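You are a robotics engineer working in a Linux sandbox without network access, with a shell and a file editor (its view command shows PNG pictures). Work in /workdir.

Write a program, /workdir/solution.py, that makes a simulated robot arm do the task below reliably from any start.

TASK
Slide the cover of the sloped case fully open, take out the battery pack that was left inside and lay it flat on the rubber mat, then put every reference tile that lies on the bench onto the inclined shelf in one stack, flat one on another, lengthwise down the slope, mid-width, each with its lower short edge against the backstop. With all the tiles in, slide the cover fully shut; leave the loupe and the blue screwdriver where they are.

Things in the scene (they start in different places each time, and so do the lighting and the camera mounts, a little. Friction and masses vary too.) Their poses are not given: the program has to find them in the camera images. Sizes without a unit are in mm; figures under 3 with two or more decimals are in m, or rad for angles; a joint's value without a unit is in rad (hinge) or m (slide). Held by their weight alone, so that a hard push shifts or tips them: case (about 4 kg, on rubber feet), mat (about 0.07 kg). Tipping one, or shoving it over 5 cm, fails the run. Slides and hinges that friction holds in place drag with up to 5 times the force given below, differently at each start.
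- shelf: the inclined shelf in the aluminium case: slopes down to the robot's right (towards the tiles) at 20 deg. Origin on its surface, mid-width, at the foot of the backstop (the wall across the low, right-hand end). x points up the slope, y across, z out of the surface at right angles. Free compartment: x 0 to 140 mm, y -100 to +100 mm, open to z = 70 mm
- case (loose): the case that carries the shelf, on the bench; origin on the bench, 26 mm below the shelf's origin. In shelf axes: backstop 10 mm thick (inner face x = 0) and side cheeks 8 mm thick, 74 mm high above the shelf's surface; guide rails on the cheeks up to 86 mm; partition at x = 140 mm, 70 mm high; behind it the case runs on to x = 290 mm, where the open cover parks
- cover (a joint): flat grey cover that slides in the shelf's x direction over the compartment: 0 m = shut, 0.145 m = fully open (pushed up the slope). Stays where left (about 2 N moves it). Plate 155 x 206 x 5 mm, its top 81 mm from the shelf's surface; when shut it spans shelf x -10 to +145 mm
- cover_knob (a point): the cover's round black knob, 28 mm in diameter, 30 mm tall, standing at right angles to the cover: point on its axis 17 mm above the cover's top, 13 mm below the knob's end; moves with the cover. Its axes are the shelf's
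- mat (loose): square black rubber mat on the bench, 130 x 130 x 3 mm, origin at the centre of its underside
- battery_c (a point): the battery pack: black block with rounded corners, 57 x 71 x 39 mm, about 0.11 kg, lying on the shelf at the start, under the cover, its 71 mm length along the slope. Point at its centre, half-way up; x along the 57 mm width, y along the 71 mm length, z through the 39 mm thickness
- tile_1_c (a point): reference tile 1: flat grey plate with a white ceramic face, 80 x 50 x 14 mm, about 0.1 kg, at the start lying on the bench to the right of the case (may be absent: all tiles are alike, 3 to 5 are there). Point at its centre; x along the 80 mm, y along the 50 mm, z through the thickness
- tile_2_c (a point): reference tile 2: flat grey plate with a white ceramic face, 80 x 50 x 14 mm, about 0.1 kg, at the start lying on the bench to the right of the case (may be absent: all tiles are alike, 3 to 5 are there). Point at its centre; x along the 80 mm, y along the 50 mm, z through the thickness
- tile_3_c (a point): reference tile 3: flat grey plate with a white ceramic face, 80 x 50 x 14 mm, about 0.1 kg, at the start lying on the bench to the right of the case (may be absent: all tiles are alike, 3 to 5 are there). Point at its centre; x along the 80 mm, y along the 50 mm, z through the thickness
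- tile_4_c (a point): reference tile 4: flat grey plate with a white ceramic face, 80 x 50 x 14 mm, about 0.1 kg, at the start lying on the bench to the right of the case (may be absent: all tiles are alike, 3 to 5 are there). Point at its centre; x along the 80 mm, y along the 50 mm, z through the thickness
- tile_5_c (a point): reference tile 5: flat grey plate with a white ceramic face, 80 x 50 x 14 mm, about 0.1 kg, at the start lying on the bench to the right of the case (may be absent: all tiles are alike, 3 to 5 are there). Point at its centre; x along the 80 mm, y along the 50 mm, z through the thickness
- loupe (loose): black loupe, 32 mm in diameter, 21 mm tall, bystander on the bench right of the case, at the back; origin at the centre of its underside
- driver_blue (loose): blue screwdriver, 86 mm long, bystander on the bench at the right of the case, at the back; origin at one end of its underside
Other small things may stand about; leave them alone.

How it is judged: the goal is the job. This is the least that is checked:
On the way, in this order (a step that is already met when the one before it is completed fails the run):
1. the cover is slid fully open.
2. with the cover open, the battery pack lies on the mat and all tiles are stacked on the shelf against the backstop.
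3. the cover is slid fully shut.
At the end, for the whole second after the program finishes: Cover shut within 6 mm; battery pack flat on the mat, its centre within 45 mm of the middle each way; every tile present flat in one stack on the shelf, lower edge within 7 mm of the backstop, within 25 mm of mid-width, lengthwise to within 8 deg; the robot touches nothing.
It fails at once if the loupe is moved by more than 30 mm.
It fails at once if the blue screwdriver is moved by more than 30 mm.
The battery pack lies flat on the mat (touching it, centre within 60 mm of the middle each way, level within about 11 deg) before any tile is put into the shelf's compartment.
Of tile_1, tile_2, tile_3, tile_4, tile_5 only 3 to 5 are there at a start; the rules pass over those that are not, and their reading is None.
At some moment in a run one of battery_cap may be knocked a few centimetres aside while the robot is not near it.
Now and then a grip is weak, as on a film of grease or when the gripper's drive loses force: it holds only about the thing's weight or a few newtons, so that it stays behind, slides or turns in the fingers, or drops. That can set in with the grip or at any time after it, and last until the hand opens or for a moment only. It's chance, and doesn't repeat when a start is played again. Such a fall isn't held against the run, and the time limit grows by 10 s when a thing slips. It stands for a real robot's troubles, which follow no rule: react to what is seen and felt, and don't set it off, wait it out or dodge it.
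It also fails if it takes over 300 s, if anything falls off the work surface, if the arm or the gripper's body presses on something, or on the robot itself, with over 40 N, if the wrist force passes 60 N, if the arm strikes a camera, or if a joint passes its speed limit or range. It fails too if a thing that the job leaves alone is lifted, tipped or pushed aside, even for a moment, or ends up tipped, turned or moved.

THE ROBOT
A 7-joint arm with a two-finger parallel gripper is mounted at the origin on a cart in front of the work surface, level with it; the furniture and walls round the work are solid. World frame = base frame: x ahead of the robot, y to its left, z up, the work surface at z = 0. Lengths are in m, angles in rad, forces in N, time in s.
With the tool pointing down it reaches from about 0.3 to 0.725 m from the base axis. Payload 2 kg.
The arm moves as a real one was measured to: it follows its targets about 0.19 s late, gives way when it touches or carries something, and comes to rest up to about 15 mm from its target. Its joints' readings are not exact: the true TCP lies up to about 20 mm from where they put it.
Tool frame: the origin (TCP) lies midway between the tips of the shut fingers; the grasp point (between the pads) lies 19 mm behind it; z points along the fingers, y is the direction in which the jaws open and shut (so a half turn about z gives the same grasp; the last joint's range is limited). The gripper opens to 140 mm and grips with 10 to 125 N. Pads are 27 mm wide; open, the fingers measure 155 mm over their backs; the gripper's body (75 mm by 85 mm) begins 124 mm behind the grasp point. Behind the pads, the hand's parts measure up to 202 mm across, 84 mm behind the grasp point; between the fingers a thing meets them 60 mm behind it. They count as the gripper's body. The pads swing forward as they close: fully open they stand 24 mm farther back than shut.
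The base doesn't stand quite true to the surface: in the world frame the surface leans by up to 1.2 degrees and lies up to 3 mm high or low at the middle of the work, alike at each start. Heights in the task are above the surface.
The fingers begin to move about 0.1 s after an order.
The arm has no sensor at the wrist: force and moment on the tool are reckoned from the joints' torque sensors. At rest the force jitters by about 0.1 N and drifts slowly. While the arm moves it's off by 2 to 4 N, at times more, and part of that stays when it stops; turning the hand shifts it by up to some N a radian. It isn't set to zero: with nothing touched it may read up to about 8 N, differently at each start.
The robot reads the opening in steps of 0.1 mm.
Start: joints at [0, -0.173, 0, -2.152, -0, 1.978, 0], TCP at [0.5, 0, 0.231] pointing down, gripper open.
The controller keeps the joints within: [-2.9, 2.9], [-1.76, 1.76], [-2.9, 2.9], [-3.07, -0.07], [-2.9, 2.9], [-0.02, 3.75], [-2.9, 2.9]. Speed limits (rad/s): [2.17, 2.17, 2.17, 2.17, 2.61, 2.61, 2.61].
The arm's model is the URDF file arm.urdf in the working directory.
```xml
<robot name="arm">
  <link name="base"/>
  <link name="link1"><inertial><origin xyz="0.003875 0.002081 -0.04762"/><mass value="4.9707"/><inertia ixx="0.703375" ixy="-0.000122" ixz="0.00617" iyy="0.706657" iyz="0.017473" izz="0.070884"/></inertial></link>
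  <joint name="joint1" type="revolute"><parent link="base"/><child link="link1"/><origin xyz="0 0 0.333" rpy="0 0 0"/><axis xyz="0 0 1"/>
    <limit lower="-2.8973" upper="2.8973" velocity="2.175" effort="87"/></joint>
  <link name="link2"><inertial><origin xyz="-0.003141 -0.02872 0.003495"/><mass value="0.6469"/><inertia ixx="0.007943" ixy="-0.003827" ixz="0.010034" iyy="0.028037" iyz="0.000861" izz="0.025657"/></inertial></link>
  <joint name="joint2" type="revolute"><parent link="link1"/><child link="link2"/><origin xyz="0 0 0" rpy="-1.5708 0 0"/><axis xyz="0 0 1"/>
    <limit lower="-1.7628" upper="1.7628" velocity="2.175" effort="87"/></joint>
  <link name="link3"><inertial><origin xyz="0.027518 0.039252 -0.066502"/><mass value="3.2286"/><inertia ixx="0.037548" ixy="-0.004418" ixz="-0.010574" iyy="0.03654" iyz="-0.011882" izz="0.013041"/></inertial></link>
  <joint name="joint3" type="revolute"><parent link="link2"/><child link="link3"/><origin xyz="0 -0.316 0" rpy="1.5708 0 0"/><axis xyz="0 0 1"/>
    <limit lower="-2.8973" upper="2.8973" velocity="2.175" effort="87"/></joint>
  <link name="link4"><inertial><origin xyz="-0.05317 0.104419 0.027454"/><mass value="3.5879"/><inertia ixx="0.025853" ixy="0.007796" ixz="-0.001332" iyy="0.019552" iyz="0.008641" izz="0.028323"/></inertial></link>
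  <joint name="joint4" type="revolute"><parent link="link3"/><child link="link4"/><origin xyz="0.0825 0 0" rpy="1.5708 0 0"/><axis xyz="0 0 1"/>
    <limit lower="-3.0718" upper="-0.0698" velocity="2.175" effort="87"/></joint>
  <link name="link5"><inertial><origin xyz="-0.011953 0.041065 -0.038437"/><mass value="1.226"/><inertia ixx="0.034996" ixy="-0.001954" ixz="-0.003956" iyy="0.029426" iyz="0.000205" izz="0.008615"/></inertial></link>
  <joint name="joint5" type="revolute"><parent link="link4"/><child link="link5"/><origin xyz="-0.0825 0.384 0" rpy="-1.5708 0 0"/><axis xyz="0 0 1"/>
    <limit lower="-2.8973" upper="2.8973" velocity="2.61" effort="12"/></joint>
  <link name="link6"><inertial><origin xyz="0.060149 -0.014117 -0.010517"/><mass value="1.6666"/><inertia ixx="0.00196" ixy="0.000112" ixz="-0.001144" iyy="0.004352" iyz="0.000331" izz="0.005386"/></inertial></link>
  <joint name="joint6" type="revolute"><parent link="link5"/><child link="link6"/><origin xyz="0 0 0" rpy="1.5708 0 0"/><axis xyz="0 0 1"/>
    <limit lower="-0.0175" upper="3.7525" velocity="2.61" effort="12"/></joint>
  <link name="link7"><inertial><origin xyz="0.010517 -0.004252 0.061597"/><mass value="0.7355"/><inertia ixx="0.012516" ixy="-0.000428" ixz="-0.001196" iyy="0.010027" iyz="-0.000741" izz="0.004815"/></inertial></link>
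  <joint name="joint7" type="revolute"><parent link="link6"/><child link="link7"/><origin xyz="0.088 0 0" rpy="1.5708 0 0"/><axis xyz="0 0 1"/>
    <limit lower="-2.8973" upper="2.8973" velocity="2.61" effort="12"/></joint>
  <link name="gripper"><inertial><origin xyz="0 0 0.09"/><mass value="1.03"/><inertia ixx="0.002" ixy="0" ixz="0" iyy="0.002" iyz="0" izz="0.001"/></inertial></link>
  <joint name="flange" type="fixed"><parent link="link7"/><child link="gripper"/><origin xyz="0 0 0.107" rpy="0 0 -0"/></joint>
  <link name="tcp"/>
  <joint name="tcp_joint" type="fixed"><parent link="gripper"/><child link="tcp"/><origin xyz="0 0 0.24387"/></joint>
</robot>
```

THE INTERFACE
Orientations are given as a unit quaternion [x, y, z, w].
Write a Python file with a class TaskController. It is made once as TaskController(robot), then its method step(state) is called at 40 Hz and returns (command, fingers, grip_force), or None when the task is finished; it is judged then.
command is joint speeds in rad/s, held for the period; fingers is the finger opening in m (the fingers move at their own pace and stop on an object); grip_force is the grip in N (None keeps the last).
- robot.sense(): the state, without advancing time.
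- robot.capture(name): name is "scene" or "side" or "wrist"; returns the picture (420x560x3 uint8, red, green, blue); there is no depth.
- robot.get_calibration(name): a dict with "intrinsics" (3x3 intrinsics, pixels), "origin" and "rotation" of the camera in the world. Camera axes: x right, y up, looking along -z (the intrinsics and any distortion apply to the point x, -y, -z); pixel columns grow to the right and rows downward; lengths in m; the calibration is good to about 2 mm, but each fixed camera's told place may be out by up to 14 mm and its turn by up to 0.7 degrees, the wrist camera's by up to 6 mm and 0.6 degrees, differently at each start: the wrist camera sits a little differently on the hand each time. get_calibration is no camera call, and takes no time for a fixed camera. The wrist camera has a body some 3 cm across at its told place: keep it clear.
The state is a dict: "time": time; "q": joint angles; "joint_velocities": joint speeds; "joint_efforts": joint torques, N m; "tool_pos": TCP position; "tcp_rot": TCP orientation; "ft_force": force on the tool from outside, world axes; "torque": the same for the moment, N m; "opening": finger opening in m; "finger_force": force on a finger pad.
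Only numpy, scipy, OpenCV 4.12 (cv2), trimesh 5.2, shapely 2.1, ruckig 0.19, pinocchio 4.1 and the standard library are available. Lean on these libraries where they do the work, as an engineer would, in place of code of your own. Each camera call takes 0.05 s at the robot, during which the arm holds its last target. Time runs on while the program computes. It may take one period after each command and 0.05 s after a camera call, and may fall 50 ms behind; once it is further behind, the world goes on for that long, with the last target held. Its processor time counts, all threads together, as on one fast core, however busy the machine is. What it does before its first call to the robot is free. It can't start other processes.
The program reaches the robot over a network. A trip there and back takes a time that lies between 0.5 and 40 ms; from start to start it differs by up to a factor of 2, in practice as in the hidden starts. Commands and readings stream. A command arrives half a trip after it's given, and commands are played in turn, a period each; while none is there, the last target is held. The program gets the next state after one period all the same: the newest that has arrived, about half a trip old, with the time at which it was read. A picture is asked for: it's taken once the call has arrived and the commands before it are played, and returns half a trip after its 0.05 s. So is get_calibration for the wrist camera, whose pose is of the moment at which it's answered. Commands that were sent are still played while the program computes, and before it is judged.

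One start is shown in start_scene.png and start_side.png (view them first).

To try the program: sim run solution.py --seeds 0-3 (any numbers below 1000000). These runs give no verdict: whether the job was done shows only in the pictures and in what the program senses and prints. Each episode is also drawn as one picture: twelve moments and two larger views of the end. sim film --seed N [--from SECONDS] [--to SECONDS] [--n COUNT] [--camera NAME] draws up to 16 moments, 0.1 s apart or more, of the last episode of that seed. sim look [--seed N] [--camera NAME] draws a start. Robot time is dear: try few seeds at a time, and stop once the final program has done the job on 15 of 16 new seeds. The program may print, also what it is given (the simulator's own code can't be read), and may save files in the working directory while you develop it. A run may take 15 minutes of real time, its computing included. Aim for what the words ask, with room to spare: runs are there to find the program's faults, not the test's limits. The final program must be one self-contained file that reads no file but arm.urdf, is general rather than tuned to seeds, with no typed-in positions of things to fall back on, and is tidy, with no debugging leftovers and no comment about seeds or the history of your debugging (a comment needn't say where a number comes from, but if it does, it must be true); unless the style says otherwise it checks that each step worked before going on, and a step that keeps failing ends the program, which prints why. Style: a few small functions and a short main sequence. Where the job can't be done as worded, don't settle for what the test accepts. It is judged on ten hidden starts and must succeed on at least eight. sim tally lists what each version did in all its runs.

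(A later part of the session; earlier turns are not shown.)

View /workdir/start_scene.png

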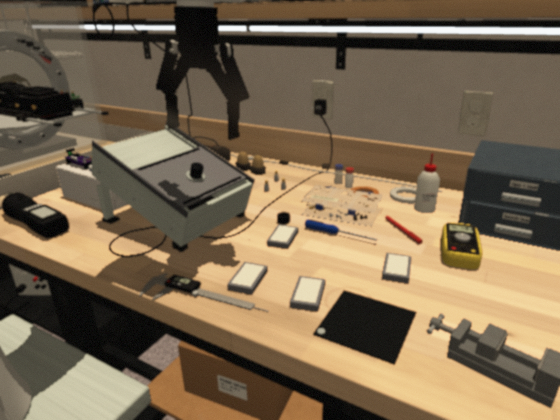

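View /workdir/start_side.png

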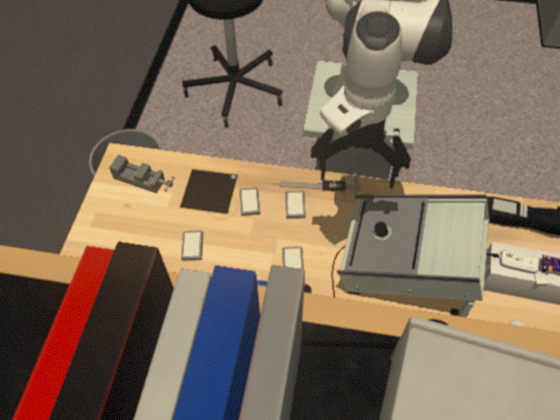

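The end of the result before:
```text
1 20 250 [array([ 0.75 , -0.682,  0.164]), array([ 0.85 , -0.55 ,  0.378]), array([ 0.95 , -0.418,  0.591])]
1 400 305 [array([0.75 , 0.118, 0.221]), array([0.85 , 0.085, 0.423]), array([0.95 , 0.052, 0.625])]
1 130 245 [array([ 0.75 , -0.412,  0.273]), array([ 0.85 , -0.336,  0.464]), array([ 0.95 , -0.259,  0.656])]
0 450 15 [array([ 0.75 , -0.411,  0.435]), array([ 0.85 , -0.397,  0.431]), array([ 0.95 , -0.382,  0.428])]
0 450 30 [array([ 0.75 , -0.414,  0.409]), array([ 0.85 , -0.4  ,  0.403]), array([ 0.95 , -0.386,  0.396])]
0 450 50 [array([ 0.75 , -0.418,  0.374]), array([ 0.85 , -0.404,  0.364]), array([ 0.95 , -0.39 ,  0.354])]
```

```bash
cd /workdir; sim run dev.py --seeds 1; f=$(ls -t d/r*|head -1); python show.py $f; python show.py $f all
```

View /workdir/a.png

```text
seed 1: ran (59.9 s, 1.28 s of it while the program computed)
  peaks (forces smoothed over 0.04 s; joint_speed as a share of its limit): {'wrist_N': 17.77, 'joint_speed': 0.47}
  printed:
    cover 0.007963520384171946 [ 8.   0.2 -0.9  0.   0.1 -0.1]
    0.025652
    cover 0.14478976880826208 [144.8   0.4  -1.8   0.    0.   -0.1]
    bat [ 33.7   8.9 -11.   -0.   -0.4  -1.8]
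    0.054166
    0.0477
    inhand [-1.5  0.3 -6.3  3.4 -0.2  0.6]
    inhand [-1.2 -0.4 -6.5  0.8 -0.6  0.4]
    [40.9  1.1  9.8  0.1 -0.1  0.2]
    [41.6  1.   5.8  0.  -0.2  0.1]
    placed 0.9318181818181818 [38.6  2.3 -1.3 -0.   0.   0.3]
    0.0477
    inhand [-1.7  0.3 -6.2  3.6 -0.5  0.5]
    inhand [-1.4 -0.4 -6.5  1.  -1.2  0.4]
    [40.6  1.  23.7  0.  -0.1  0.1]
    [41.5  1.4 19.6 -0.1 -0.1 -0.1]
    placed 0.9318181818181818 [39.2  2.4 12.8  0.  -0.  -0. ]
    Finished.
    d/r171401.pk
seed 1 drawn, picture: /workdir/pics/film_2_1.png
1 run
0.3 v0 main find38 0.92 [502.9  -2.2 233.2  -0.1  -0.2  -0.1]
0.3 v0 main find84 0.61 [544.4  35.6  38.7   0.2 -19.   96.5]
2.4 v1 see_case find84 0.82 [547.8  32.6  37.6  -0.9 -18.5  96.6]; 0.43 [529.3 166.3  78.2   0.2 -19.2  96.5]
2.4 v1 see_case find68 0.82 [549.   24.9  36.   -0.9 -18.6  96.7]; 0.63 [556.8 -43.   13.4  -0.9 -18.5  96.6]
4.5    touch12 False [542.5  56.8 140.   18.5  -0.6   6.3] left [ 1.2  0.4 -0.2] dF [-2.4 -2.8  0.4] op 70.0 ff 0
7.3    touch22 False [531.5 172.7 184.1  18.6  -1.2   6.1] left [-3.3  9.6 -1.7] dF [-1.2 -8.7  2.5] op 25.7 ff 41
8.9    touch7 True [529.9 187.5 189.7  18.   -1.1   6. ] left [-6.2 32.5  5.4] dF [ 1.5 -6.7 -2.1] op 25.7 ff 42
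11.3 v2 see_case find84 0.93 [532.5 161.9  81.   -0.9 -20.2  96.4]; 0.52 [549.9  33.2  28.2  -1.  -20.1  96.4]
11.3 v2 see_case find68 0.94 [548.3  26.3  32.6  -0.9 -20.3  96.5]; 0.62 [542.2  78.1  51.6  -0.9 -20.3  96.4]
14.1 v3 main find48 0.88 [535.   61.2  32.2  -0.2 -20.7  94.5]
16.5    touch10 False [534.6  51.8  57.1   0.1  20.2 -85.7] left [ 1.   0.4 -0.6] dF [0.4 0.5 0.7] op 90.0 ff 0
20.8 v6 main find64 1.00 [ 417.1 -393.7    5.3   -0.3   -0.1   -0.7]
20.8 v6 main find56 0.98 [ 420.3 -135.5   -1.3   -0.5    0.    -1.1]; 0.89 [ 589.7 -147.5    2.7   -0.4   -0.2   -7.6]
23.5    touch6 True [ 418.8 -392.4   23.9    0.1   -0.1    0.2] left [ -1.7  -1.3 -21.6] dF [-0.1  2.3  6.6] op 53.8 ff 41
30.3 v10 main find56 0.95 [ 425.4 -131.8    4.1   -0.6   -0.1   -0.9]
31.4    touch10 False [ 425.3 -131.3   12.     0.2    0.1   -0.9] left [ 0.1 -0.5  0.1] dF [ 0.  -3.   1.9] op 74.0 ff 0
32.3    touch6 True [ 425.6 -131.6    3.2    0.1   -0.    -0.9] left [ -0.2  -0.2 -21.2] dF [-2.   1.4  6. ] op 74.0 ff 8
34.2 v11 main find56 0.93 [ 423.  -131.6   41.6    3.5   -0.    -0.6]
37.4 v12 main find56 0.91 [542.5  45.1 138.6   1.6  19.5 -83.4]
38.8    touch10 False [541.4  71.2  57.1   0.6  20.3 -83.8] left [1.1 0.6 1.2] dF [-0.2  0.2  1.8] op 47.6 ff 42
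40.0    touch5 True [542.5  61.4  54.3   0.8  20.4 -83.4] left [  3.  -17.5  -6.3] dF [-2.1  5.2  0.7] op 47.6 ff 42
41.3    touch7 True [542.4  63.5  50.8   0.9  20.4 -83.5] left [ -0.7   9.2 -24.3] dF [ 0.5 -2.5  6.9] op 47.7 ff 42
43.3 v13 main find56 0.93 [541.3  63.1  43.   -1.  -20.2  96.7]
45.7 v14 main find56 0.89 [ 593.  -145.6    5.    -0.3   -0.3   -7.7]
46.8    touch10 False [ 592.9 -145.1   13.     0.2    0.1   -7.7] left [ 0.1 -0.6  0.1] dF [-0.4 -0.2  1.1] op 74.0 ff 0
47.9    touch6 True [ 593.1 -145.     4.2    0.1    0.    -7.7] left [ -0.1  -0.6 -21.2] dF [-1.7 -0.1  6.3] op 74.0 ff 3
49.8 v15 main find56 0.86 [ 590.3 -144.8   41.5    3.7   -0.3   -7.2]
52.9 v16 main find56 0.91 [542.2  45.6 138.5   1.8  18.9 -83.5]
54.1    touch10 False [541.4  66.3  70.2   0.6  20.2 -83.8] left [1.3 0.8 1.2] dF [0.1 0.5 0.2] op 47.6 ff 42
55.2    touch5 True [542.9  56.4  67.2   0.9  20.3 -83.6] left [  3.  -17.3  -6.2] dF [-0.7  4.8  1.4] op 47.6 ff 42
56.5    touch7 True [542.3  58.6  63.7   0.9  20.4 -83.7] left [ -0.2   9.1 -24.2] dF [-1.5 -4.1  6.5] op 47.7 ff 42
58.4 v17 main find56 0.93 [541.5  58.7  56.5  -0.9 -20.3  96.3]
```

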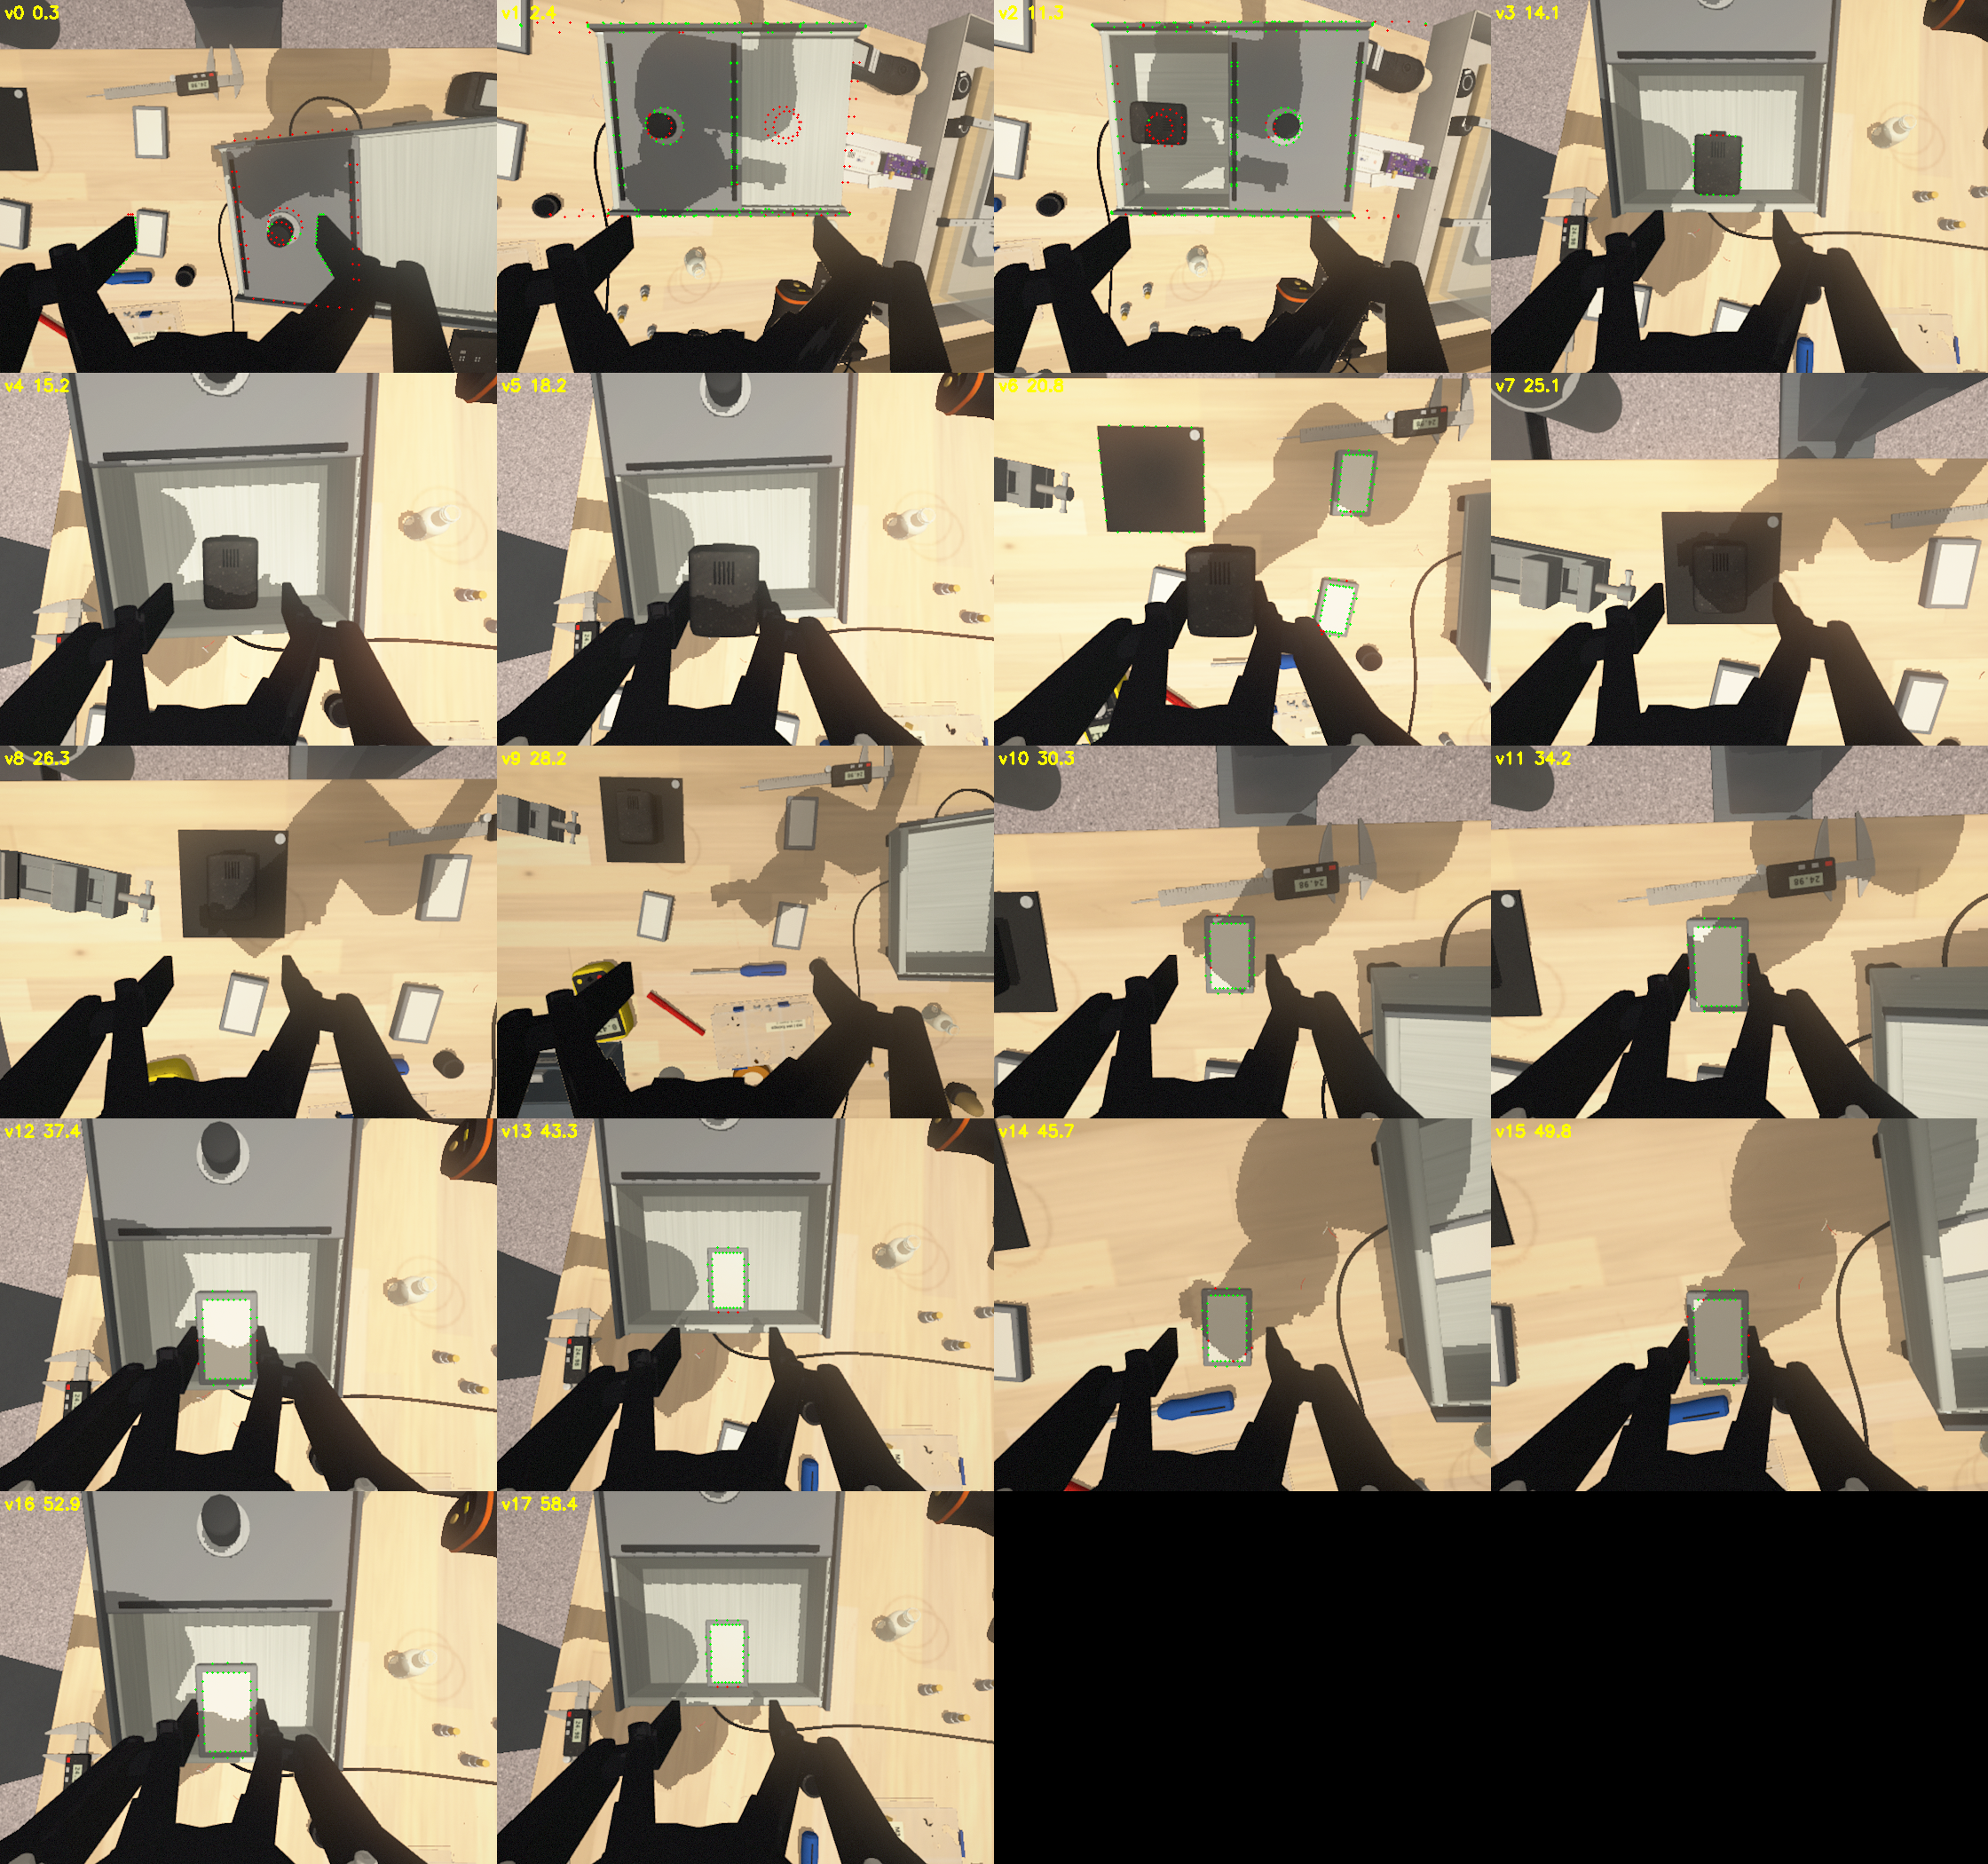

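```bash
cd /workdir; cat > t.py <<'E'
import pickle
from viz import *
R=pickle.load(open('d/r171401.pk','rb'))
ims=[]
for i,(x,y) in ((7,(165,135)),(8,(175,65)),(9,(80,0)),(5,(165,160)),(4,(170,135)),(2,(100,50))):
    p=R['views'][i][0][y:y+180,x:x+180,::-1]; ims.append(cv2.resize(np.clip(p*4.,0,255).astype('u1'),None,fx=3.5,fy=3.5,interpolation=cv2.INTER_CUBIC))
mont('a.png',ims,3)
print(R['views'][8][0][150,215:310].mean(1).round())
for st,q,o in R['log'][1150:1750:6]: print(round(st['time'],2),st['ft_force'],st['finger_force'],st['opening'])
E
python t.py | head -70
```

View /workdir/a.png

```text
[43. 44. 42. 40. 42. 41. 39. 41. 40. 39. 37. 38. 38. 40. 38. 39. 38. 35. 31. 32. 33. 39. 40. 41. 43. 41. 41. 39. 40. 41. 39. 41. 40. 39. 45. 48. 43. 39. 36. 33. 36. 38. 33. 33. 37. 38. 32. 36. 38.
 35. 33. 37. 36. 35. 32. 36. 36. 34. 36. 36. 32. 35. 37. 40. 37. 31. 30. 30. 29. 27. 22. 21. 19. 20. 20. 25. 21. 23. 22. 24. 22. 23. 26. 22. 21. 23. 22. 24. 22. 24. 25. 24. 26. 25. 26.]
30.42 [ 0.4  0.8 -1.9] 0.0 0.073988
30.57 [ 0.5  0.2 -1.5] 0.0 0.073988
30.72 [ 0.1 -0.6  0.1] 0.0 0.073988
30.87 [ 0.6 -2.6  0.5] 0.0 0.073988
31.02 [ 0.  -3.3 -0.4] 0.0 0.073988
31.17 [-0.7 -1.9  0.1] 0.0 0.073988
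31.32 [-1.1 -3.6 -1.1] 0.0 0.073988
31.47 [ 0.  -2.8  0.5] 0.0 0.073988
31.62 [-0.7 -2.8  1. ] 0.0 0.073988
31.77 [-1.  -2.4 -0.4] 0.0 0.073988
31.92 [-0.8 -1.3 -1. ] 0.0 0.073988
32.07 [ 0.1 -1.7  0.5] 0.0 0.073988
32.22 [-0.8 -2.5  0.3] 0.0 0.073988
32.37 [-2.3 -1.1  4.4] 2.141296581539791 0.073988
32.52 [-1.5 -1.4  0.4] 0.0 0.073988
32.67 [-0.4 -1.7 -0.7] 0.0 0.073988
32.82 [-0.6 -0.7 -1.7] 0.0 0.073988
32.97 [-0.9 -0.2 -1.1] 0.0 0.051728
33.12 [-1.3 -2.5 -3.1] 41.50856852531433 0.047594
33.27 [-1.  -2.1  1. ] 41.762516498565674 0.047594
33.42 [-0.8 -1.9 -4.2] 41.4980685710907 0.047594
33.57 [-0.6 -2.4 -3. ] 41.49594783782959 0.047594
33.72 [ 0.3 -0.9 -1.6] 41.501696705818176 0.047594
33.87 [-0.5 -1.6 -2.6] 41.50632083415985 0.047594
34.02 [ 1.6 -2.7 -1.5] 41.50410175323486 0.047594
34.17 [ 0.2 -0.9 -1.8] 41.50011956691742 0.047594
34.37 [-0.6 -2.5 -0.5] 41.49879813194275 0.047594
34.52 [-0.5 -2.6 -2.2] 41.49909317493439 0.047594
34.67 [-2.6 -2.7 -3.2] 41.49913251399994 0.047594
34.82 [ 0.3 -2.4 -1.6] 41.49972438812256 0.047594
34.97 [-2.3 -3.3 -1.5] 41.50087594985962 0.047594
35.12 [-1.8 -1.8 -2.1] 41.50160729885101 0.047594
35.27 [-2.7 -3.6 -4. ] 41.50466322898865 0.047594
35.42 [-2.9 -3.8 -1.7] 41.506537199020386 0.047594
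35.57 [-4.5 -3.7 -3.8] 41.50730788707733 0.047594
35.72 [-6.2 -2.6 -1.5] 41.50813400745392 0.047594
35.87 [-5.2 -2.9 -3.3] 41.50909781455994 0.047594
36.02 [-4.9 -3.2 -2.3] 41.50951623916626 0.047594
36.17 [-5.9 -3.3 -3.4] 41.50952160358429 0.047594
36.32 [-5.6 -5.6 -3.5] 41.51051223278046 0.047594
36.47 [-5.7 -3.8 -3.4] 41.509337425231934 0.047594
36.62 [-5.7 -2.3 -3.4] 41.5089476108551 0.047594
36.77 [-3.8 -1.8 -3.9] 41.50918364524841 0.047594
36.92 [-4.1 -4.3 -1.8] 41.50893688201904 0.047594
37.07 [-4.6 -2.2 -0.9] 41.50627076625824 0.047594
37.22 [-5.3 -2.4 -3. ] 41.50455951690674 0.047594
37.37 [-5.  -1.7 -3.1] 41.50487959384918 0.047594
37.57 [-5.5 -1.4 -3. ] 41.50479197502136 0.047594
37.72 [-5.1 -2.5 -1.8] 41.50451302528381 0.047594
37.87 [-5.6 -1.6 -2.2] 41.50468468666077 0.047594
38.02 [-5.3 -2.6 -1.6] 41.50482952594757 0.047594
38.17 [-4.9 -1.7 -2. ] 41.50524973869324 0.047594
38.32 [-5.  -4.  -2.1] 41.50507628917694 0.047594
38.47 [-5.4 -2.2 -1.9] 41.504382491111755 0.047594
38.62 [-4.4 -1.9 -1.5] 41.50395154953003 0.047594
38.77 [-5.2 -1.4 -1.4] 41.50333285331726 0.047594
38.92 [-5.2 -2.2 -1.5] 41.5055251121521 0.047594
39.07 [-4.7 -1.3 -1.6] 41.50566637516022 0.047594
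39.22 [-5.3 -1.1 -1.6] 41.505072712898254 0.047594
39.37 [-5.  -0.6 -2.4] 41.50498330593109 0.047594
39.52 [-5.8 -0.7 -1.5] 41.5052193403244 0.047594
39.67 [-6.7  2.1 -0.5] 41.57214939594269 0.047594
39.82 [-6.9  2.2 -1.5] 41.55195772647858 0.047594
39.97 [-7.1  3.9 -0.8] 41.48847699165344 0.047594
40.12 [-6.3 -0.4 -2. ] 41.52376592159271 0.047594
40.27 [-6.7 -0.7 -2.4] 41.49039566516876 0.047594
40.42 [-6.8 -0.9 -2.4] 41.49078011512756 0.047594
40.57 [-6.4 -1.2 -2.2] 41.491137742996216 0.047594
```

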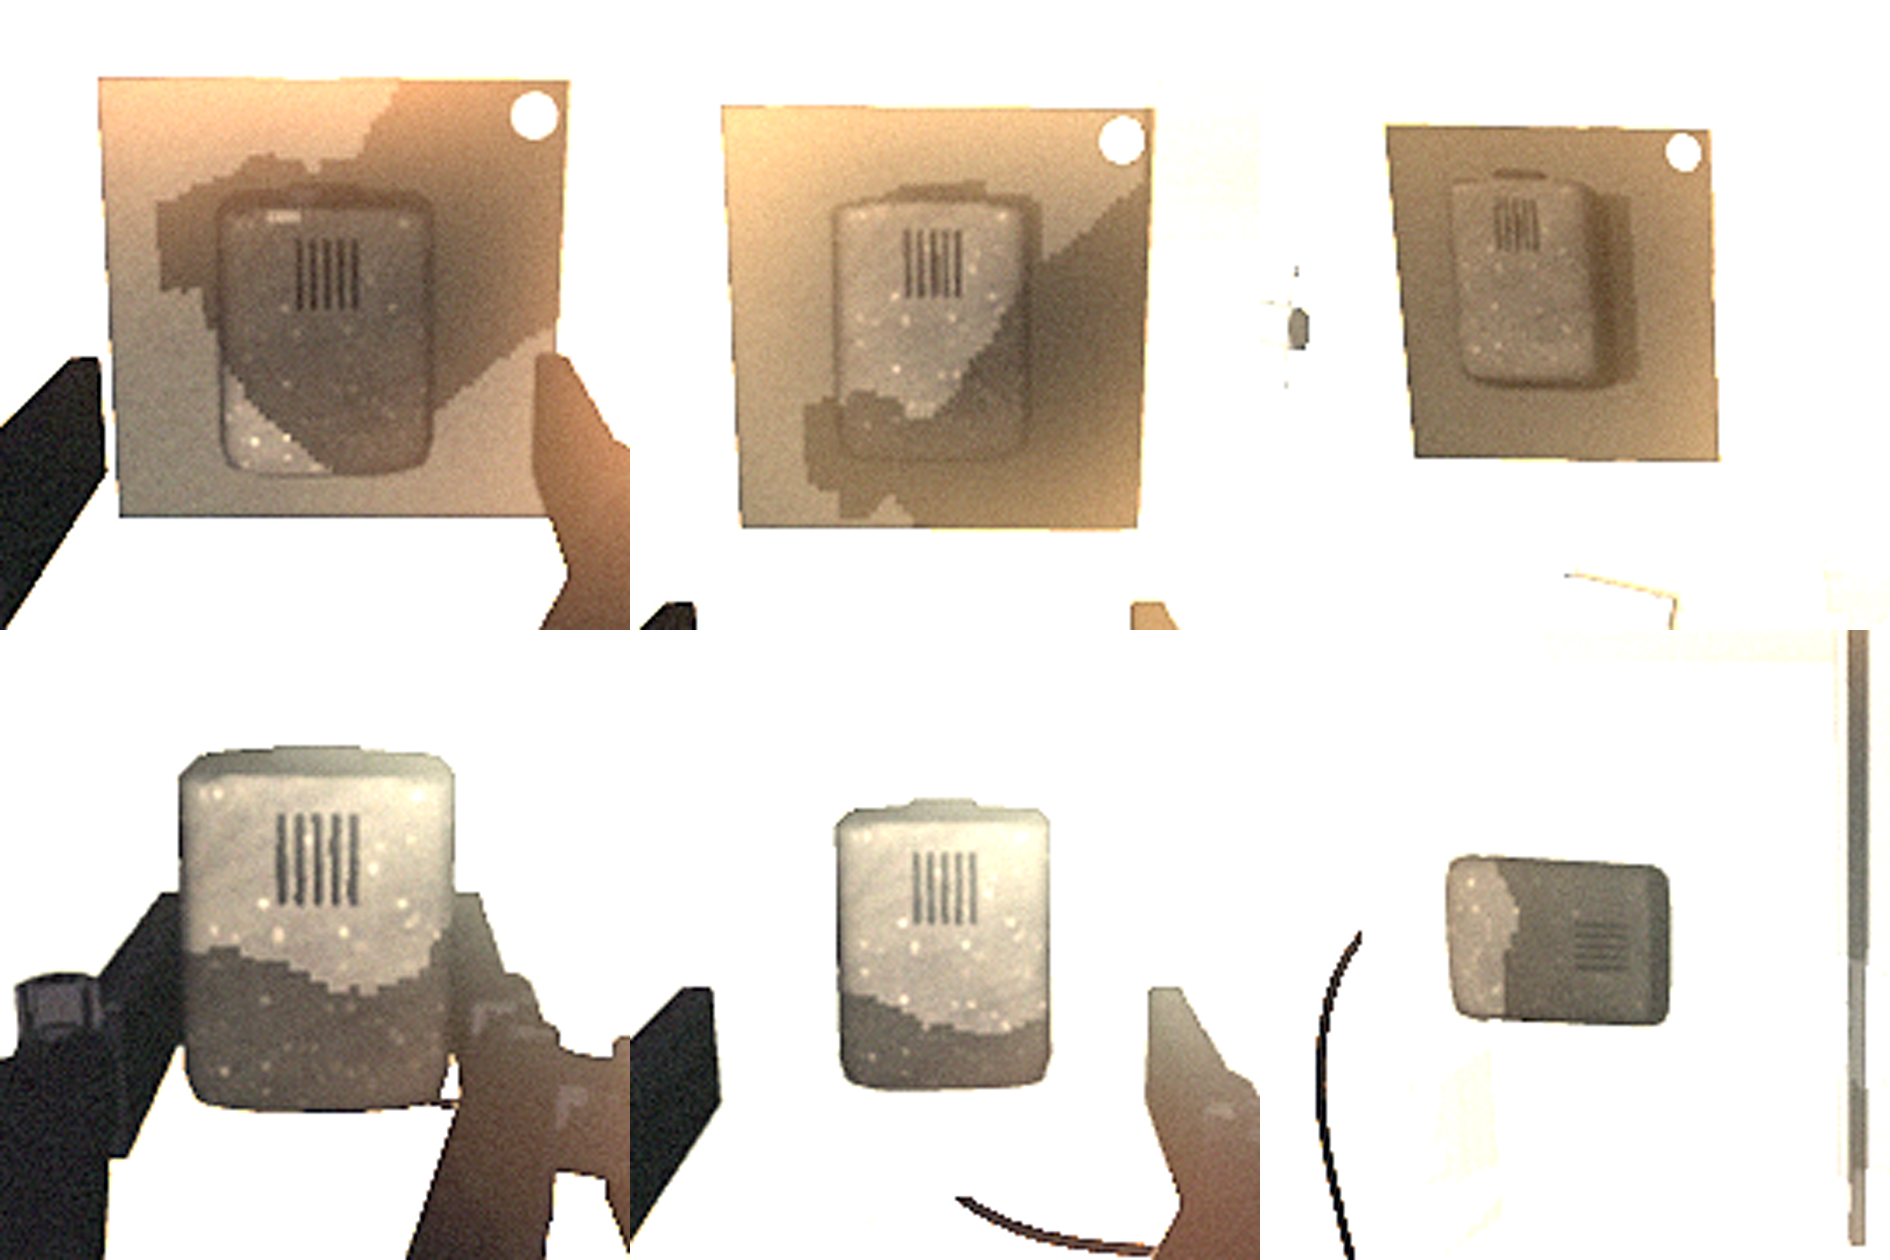

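```bash
cd /workdir; python - <<'E'
s=open('p1.py').read()
s=s.replace('''COVER_TRAVEL, COVER_TOP, KNOB_X = 0.145, 0.081, 0.056
''','''COVER_TRAVEL, COVER_TOP, KNOB_X = 0.145, 0.081, 0.056
GRIP_FORCE = 40
PLAY = 0.018  # how much wider than a thing the fingers open
''')
s=s.replace('''BATTERY_EDGES = dark_box(BATTERY, 6)
''','''BATTERY_EDGES = np.concatenate([  # its rounded flanks are darker than its top
    dark_box((0.068, 0.056, 0.034), 8), polygon(corners(0.063, 0.051, 0.038), 4)])
''')
s=s.replace('''def __init__(self, picture, intrinsics, camera):''','''def __init__(self, pictures, intrinsics, camera):''')
s=s.replace('''"""A picture and the pose of the camera (x right, y down, z ahead) that took it."""''','''"""Pictures from one camera pose (x right, y down, z ahead); more of them show fainter edges."""''')
s=s.replace("picture.astype(np.float32).mean(2)","np.mean(pictures, axis=(0, 3), dtype=np.float32)")
s=s.replace('''        self.field = np.dstack([du, dv, 1.2 + 0.03 * smooth])  # gradient, least that is an edge
        strong, angle = np.hypot(du, dv) > self.field[..., 2], np.arctan2(dv, du)
''','''        faintest = (1.2 + 0.03 * smooth) / len(pictures) ** 0.5
        self.field = np.dstack([du, dv, faintest])
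        strong, angle = np.hypot(du, dv) > faintest, np.arctan2(dv, du)
''')
s=s.replace('''def yaw_of(T):
    """Heading of the x axis in degrees, give or take a half turn."""
    return (np.degrees(np.arctan2(T[1, 0], T[0, 0])) + 90) % 180 - 90
''','''def yaw_of(T, near=0):
    """Heading of the x axis in degrees, give or take a half turn."""
    return (np.degrees(np.arctan2(T[1, 0], T[0, 0])) - near + 90) % 180 + near - 90
''')
s=s.replace('''inv, norm = np.linalg.inv, np.linalg.norm
DOWN = pose(roll=180)
''','''def yaws(low, high, step, **tilt):
    return [pose(yaw=yaw, **tilt) for yaw in range(low, high + 1, step)]


inv, norm = np.linalg.inv, np.linalg.norm
DOWN = pose(roll=180)  # the hand, square to a surface
JAWS_ALONG, JAWS_ACROSS = pose(yaw=-90) @ DOWN, pose(yaw=180) @ DOWN  # the slope
''')
s=s.replace('''

# --------------------------------------------------------------------- vision''','''

def case_edges(slide):
    return np.concatenate([CASE_EDGES, COVER_EDGES + np.diag([slide, 0, 0])])


# --------------------------------------------------------------------- vision''')
open('p1.py','w').write(s)
s=open('p2.py').read()
s=s.replace("def look(self, *goals):","def look(self, *goals, shots=1):").replace('picture = self.robot.capture("wrist")','pictures = [self.robot.capture("wrist") for _ in range(shots)]').replace("View(picture,","View(pictures,").replace("take a wrist picture","take wrist pictures")
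open('p2.py','w').write(s)
s=open('show.py').read().replace("b=big(p,s)","b=big(np.mean(p,0),s)"); open('show.py','w').write(s)
E
cat > p3.py <<'E'
# ------------------------------------------------------------------- the task

def attempts(what, count):
    """Loop count times at most; running out of turns ends the program."""
    yield from range(count)
    raise Failure(f"could not {what}")


def best(found, what):
    if not found:
        raise Failure(f"cannot see {what}")
    return found[0][1]


def raised(hand):
    """The hand drawn back along its fingers until they clear the backstop."""
    return hand @ pose(z=-max(0.02, 0.155 - hand[2, 3]))


def over_case(shelf):
    return shelf @ pose(0.13, -0.075, 0.19) @ JAWS_ALONG


def over_compartment(shelf):
    return shelf @ pose(0, 0, 0.13) @ JAWS_ACROSS


def before_backstop(shelf):
    return shelf @ pose(-0.08, 0, 0.115) @ JAWS_ACROSS


def over_bench(bench):
    return bench @ pose(0.065, 0, 0.27) @ DOWN


def find_case(arm):
    """Rough shelf pose. Also corrects the camera's mount by where it sees the fingertips."""
    view = yield from arm.look(shots=2)
    shelf = best(view.find(COVER_EDGES, pose(*arm.hand[:2, 3], SHELF_HEIGHT), (0.14, 0.14),
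                           yaws(66, 114, 3, pitch=-SLOPE), 0.3), "the case")
    view = yield from arm.look(over_case(shelf))
    fingers = view.find(FINGER_EDGES, arm.hand @ DOWN, (0.012, 0.012), [pose()], 0.6, tilt=0.005)
    arm.mount = DOWN @ inv(best(fingers, "the fingertips")) @ view.camera
    return shelf


def measure_case(arm, shelf):
    """The shelf's pose and how far the cover is open."""
    arm.opening = 0.14
    view = yield from arm.look(over_case(shelf), shots=2)
    cover = best(view.find(COVER_EDGES, shelf @ pose(0.07), (0.11, 0.02), yaws(-4, 4, 2), 0.5),
                 "the cover")
    case = best(view.find(CASE_EDGES, cover @ pose(-0.07), (0.09, 0), [pose()], 0.5,
                          height=0.001, tilt=0.002), "the case")
    slide = (inv(case) @ cover)[0, 3]
    return view.fit(case_edges(slide), case)[1], slide


def slide_cover(arm, shelf, end):
    """Push the cover by its knob against the stop at `end`; returns the shelf's pose."""
    for attempt in attempts("slide the cover to its stop", 5):
        shelf, slide = yield from measure_case(arm, shelf)
        print(f"The cover is {slide * 1000:.1f} mm open.")
        if abs(slide - end) < 0.003:
            return shelf
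        knob = shelf @ pose(KNOB_X + slide, 0, COVER_TOP + 0.008) @ JAWS_ALONG
        way = np.sign(end - slide) * shelf[:3, 0]
        arm.opening = 0.06
        yield from arm.move(knob @ pose(z=-0.04))
        yield from arm.move(knob, speed=0.08, touch=12)
        if (yield from arm.grip(0)) > 0.015:
            yield from arm.feel(way, abs(end - slide), force=20, speed=0.07)
            yield from arm.feel(way, 0.04, force=7 + attempt)
        yield from arm.grip(0.06)
        yield from arm.move(arm.hand @ pose(z=-0.04))


def pick(arm, model, thing, surface, size):
    """Grip a thing across its width and lift it a little; True if it is in the hand."""
    def upright(T):
        """Position on the surface, and the hand that touches the surface there."""
        x, y, z = (inv(surface) @ T)[:3, 3]
        yaw = yaw_of(inv(surface) @ T, near=-45 - yaw_of(surface, near=45))
        return z, surface @ pose(x, y, yaw=yaw) @ DOWN

    arm.opening, up, grip_height = size[1] + PLAY, surface[:3, 2], size[2] / 3
    view = yield from arm.look(upright(thing)[1] @ pose(z=-0.095), shots=8 if size is BATTERY else 1)
    found = view.find(model, thing, (0.016, 0.016), yaws(-6, 6, 6), 0.55, tilt=0.05)
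    if not found:
        print("Nothing to pick up on a closer look.")
        return False
    height, hand = upright(found[0][1])
    lies_on_top = height > 0.009
    stop = height + (grip_height if lies_on_top else 0.008)
    if (yield from arm.move(hand @ pose(z=-stop), speed=0.08, touch=10)) or (
            not lies_on_top and (yield from arm.feel(-up, 0.025))):
        yield from arm.move(arm.hand @ pose(z=-grip_height))
    if abs((yield from arm.grip(0)) - size[1]) < 0.008:
        yield from arm.move(arm.hand @ pose(z=-0.035))
    if abs(arm.state["opening"] - size[1]) < 0.008:
        return True
    print("The grip failed.")
    yield from let_go(arm, size)
    return False


def let_go(arm, size):
    yield from arm.grip(size[1] + PLAY)
    yield from arm.move(raised(arm.hand))


def lay_down(arm, spot, size, *via):
    """Carry what is held to a spot on the bench and lower it until it touches."""
    yield from arm.move(*via, spot @ pose(z=0.05) @ DOWN)
    if arm.state["opening"] > 0.01:
        yield from arm.feel(-spot[:3, 2], 0.06, speed=0.03)
    else:
        print("Dropped on the way.")
    yield from let_go(arm, size)


def find_battery(arm, shelf, bench, mat, cover_open):
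    """The battery's pose and what it lies on; None if it lies well within the mat."""
    arm.opening, turns = 0.14, yaws(-90, 84, 6)
    if cover_open:
        view = yield from arm.look(over_compartment(shelf))
        if found := view.find(BATTERY_OUTLINE, shelf @ pose(0.07), (0.044, 0.076), turns, 0.7):
            return found[0][1], shelf
    for shift in (0, 0.04, -0.04):  # the hand's shadow moves along
        view = yield from arm.look(pose(*mat[:3, 3]) @ pose(0.06, shift, 0.12) @ DOWN, shots=8)
        mat = best(view.find(MAT_EDGES, mat, (0.04, 0.04), yaws(-15, 15, 3), 0.5), "the mat")
        if found := view.find(BATTERY_EDGES, mat, (0.088, 0.088), turns, 0.55, tries=12):
            on_mat = inv(mat) @ found[0][1]
            print(f"The battery lies {np.round(on_mat[:2, 3] * 1000)} mm from the mat's middle.")
            return None if abs(on_mat[:2, 3]).max() < 0.03 else (found[0][1], bench)
    view = yield from arm.look(over_bench(bench), shots=2)
    return best(view.find(BATTERY_OUTLINE, bench, (0.2, 0.26), turns, 0.7, 20), "the battery"), bench


def battery_to_mat(arm, shelf, bench, mat, cover_open=True):
    for _ in attempts("lay the battery on the mat", 5):
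        astray = yield from find_battery(arm, shelf, bench, mat, cover_open)
        if not astray:
            return
        battery, surface = astray
        if (yield from pick(arm, BATTERY_EDGES, battery, surface, BATTERY)):
            way_out = (raised(arm.hand), before_backstop(shelf)) if surface is shelf else ()
            yield from lay_down(arm, mat, BATTERY, *way_out)


def stack_height(shelf, tile):
    """Number of tiles in the stack if this one lies properly on top of it, else 0."""
    T = inv(shelf) @ tile
    x, y, z = T[:3, 3]
    print("tile",fmt(T))
    in_place = abs(x - TILE[0] / 2) < 0.004 and abs(y) < 0.008 and abs(yaw_of(T)) < 4
    return round(z / TILE[2]) + 1 if in_place and tilt_of(T) < 6 else 0


def count_tiles(arm, shelf, bench, stacked, total):
    """The number of tiles stacked, and (model, pose, surface) of the others, nearest first."""
    inside = yield from arm.look(over_compartment(shelf), shots=2)
    seen_shelf = inside.fit(case_edges(COVER_TRAVEL), shelf, tilt=0.003)[1]
    print("shelf",fmt(inv(shelf)@seen_shelf))
    arm.opening = 0.14
    outside = yield from arm.look(over_bench(bench), shots=2)
    places = [(inside, shelf, shelf @ pose(0.07, 0, level * TILE[2]), (0.048, 0.08), 6)
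              for level in range(stacked, -1, -1)] + [(outside, bench, bench, (0.2, 0.26), 25)]
    flat = yaws(-90, 82, 8)
    leaning = [turn @ pose(**{axis: angle}) for turn in flat
               for axis in ("roll", "pitch") for angle in (-25, 25)]
    seen, loose = [], []
    for model, turns, tilt, least in ((TILE_EDGES, flat, 0.05, 0.7), (PLATE_EDGES, flat, 0.05, 0.7),
                                      (TILE_EDGES, leaning, 0.3, 0.65)):
        for view, surface, plane, span, tries in places:
            for _, tile in view.find(model, plane, span, turns, least, tries, tilt=tilt):
                if all(norm(gap(tile, other)[:2]) > 0.03 for other in seen):
                    seen.append(tile)
                    if surface is shelf and (height := stack_height(seen_shelf, tile)):
                        stacked = height
                    else:
                        loose.append((model, tile, surface))
        if stacked + len(loose) >= total:  # else one fell: face down, or against something
            break
    print(f"{stacked} tiles stacked, {len(loose)} to go.")
    return stacked, sorted(loose, key=lambda t: (t[2] is bench, norm(gap(t[1], shelf)[:2])))


def tile_in_hand(arm, model, *goals):
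    """Move, then see the held tile's offset from the fingertips; None unless it is held level."""
    view = yield from arm.look(*goals)
    found = view.find(model, arm.hand @ DOWN, (0.028, 0), [pose()], 0.5, tilt=0.2)
    if found and abs(arm.state["opening"] - TILE[1]) < 0.008:
        held = inv(arm.hand @ DOWN) @ found[0][1]
        print("held",fmt(held))
        if tilt_of(held) < 10 and abs(held[0, 3]) < 0.015:
            return held[:3, 3]
    print("The tile slipped.")
    return None


def stack_tile(arm, model, shelf, level, route):
    """Lay the held tile against the backstop on top of `level` others; False if it slips first."""
    above = shelf @ pose(0.06, 0, 0.1) @ JAWS_ACROSS
    if (yield from tile_in_hand(arm, model)) is None:
        return False
    held = yield from tile_in_hand(arm, model, *route, above)
    if held is None:
        return False
    near = pose(TILE[0] / 2 + held[0] + 0.012, 0, level * TILE[2] - held[2] + 0.005)
    if (yield from arm.move(shelf @ near @ JAWS_ACROSS, speed=0.08, touch=10)):
        yield from arm.move(arm.hand @ pose(z=-0.004))
    yield from arm.feel(-shelf[:3, 0], 0.026, force=5)
    yield from arm.feel(-shelf[:3, 2], 0.02, force=7)
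    return True


def stack_tiles(arm, shelf, bench):
    stacked = total = 0
    for _ in attempts("stack the tiles", 12):
        stacked, loose = yield from count_tiles(arm, shelf, bench, stacked, total)
        total = total or max(len(loose), 3)
        if not loose:
            if stacked < total:
                raise Failure("cannot see all the tiles")
            return
        model, tile, surface = loose[0]
        if surface is bench:
            free_spot = pose(*tile[:3, 3], yaw=yaw_of(tile, near=-45))
        if (yield from pick(arm, model, tile, surface, TILE)):
            route = [before_backstop(shelf)] if surface is bench else [raised(arm.hand)]
            if (yield from stack_tile(arm, model, shelf, stacked, route)) or arm.state["opening"] < 0.01:
                yield from let_go(arm, TILE)
            else:
                over_shelf = (inv(shelf) @ arm.hand)[0, 3] > 0
                way_out = (raised(arm.hand), before_backstop(shelf)) if over_shelf else ()
                yield from lay_down(arm, free_spot, TILE, *way_out)


def main(arm):
    shelf = yield from find_case(arm)
    shelf = yield from slide_cover(arm, shelf, COVER_TRAVEL)
    bench = pose(0.5, shelf[1, 3] - 0.29)
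    view = yield from arm.look(over_bench(bench))
    mat = best(view.find(MAT_EDGES, bench, (0.2, 0.26), yaws(-45, 40, 5), 0.6), "the mat")
    bench[2, 3] = mat[2, 3]
    yield from battery_to_mat(arm, shelf, bench, mat)
    yield from stack_tiles(arm, shelf, bench)
    yield from battery_to_mat(arm, shelf, bench, mat, False)
    yield from slide_cover(arm, shelf, 0)
    yield from battery_to_mat(arm, shelf, bench, mat, False)


E
python - <<'E'
s=open('p1.py').read()
s=s.replace('''BATTERY_EDGES = np.concatenate([  # its rounded flanks are darker than its top
    dark_box((0.068, 0.056, 0.034), 8), polygon''','''BATTERY_OUTLINE = dark_box((0.068, 0.056, 0.034), 8)
BATTERY_EDGES = np.concatenate([  # its rounded flanks are darker than its top
    BATTERY_OUTLINE, polygon''')
open('p1.py','w').write(s)
E
cat p1.py p2.py p3.py p4.py hooks.py > dev.py; time sim run dev.py --seeds 10-11
```

```text
seed 10: ran (7.21 s, 0.5 s of it while the program computed)
  peaks (forces smoothed over 0.04 s; joint_speed as a share of its limit): {'wrist_N': 6.91, 'joint_speed': 0.36}
  printed:
    The cover is -0.9 mm open.
    Traceback (most recent call last):
      File "/workdir/dev.py", line 612, in _step
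        try: r=_st(s,st)
               ~~~^^^^^^
      File "/workdir/dev.py", line 584, in step
        return next(self.job), self.arm.opening, GRIP_FORCE
               ~~~~^^^^^^^^^^
      File "/workdir/dev.py", line 564, in main
        shelf = yield from slide_cover(arm, shelf, COVER_TRAVEL)
                ^^^^^^^^^^^^^^^^^^^^^^^^^^^^^^^^^^^^^^^^^^^^^^^^
      File "/workdir/dev.py", line 394, in slide_cover
        yield from arm.feel(way, abs(end - slide), force=20, speed=0.07)
                   ~~~~~~~~^^^^^^^^^^^^^^^^^^^^^^^^^^^^^^^^^^^^^^^^^^^^^
    TypeError: Arm.feel() got an unexpected keyword argument 'speed'
    
    d/r174209.pk
seed 11: ran (7.17 s, 0.49 s of it while the program computed)
  peaks (forces smoothed over 0.04 s; joint_speed as a share of its limit): {'wrist_N': 5.12, 'joint_speed': 0.36}
  printed:
    The cover is 16.8 mm open.
    Traceback (most recent call last):
      File "/workdir/dev.py", line 612, in _step
        try: r=_st(s,st)
               ~~~^^^^^^
      File "/workdir/dev.py", line 584, in step
        return next(self.job), self.arm.opening, GRIP_FORCE
               ~~~~^^^^^^^^^^
      File "/workdir/dev.py", line 564, in main
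        shelf = yield from slide_cover(arm, shelf, COVER_TRAVEL)
                ^^^^^^^^^^^^^^^^^^^^^^^^^^^^^^^^^^^^^^^^^^^^^^^^
      File "/workdir/dev.py", line 394, in slide_cover
        yield from arm.feel(way, abs(end - slide), force=20, speed=0.07)
                   ~~~~~~~~^^^^^^^^^^^^^^^^^^^^^^^^^^^^^^^^^^^^^^^^^^^^^
    TypeError: Arm.feel() got an unexpected keyword argument 'speed'
    
    d/r174217.pk
seed 10 drawn, picture: /workdir/pics/film_4_10.png
seed 11 drawn, picture: /workdir/pics/film_4_11.png
2 run

real	0m14.264s
user	0m0.033s
sys	0m0.000s
```

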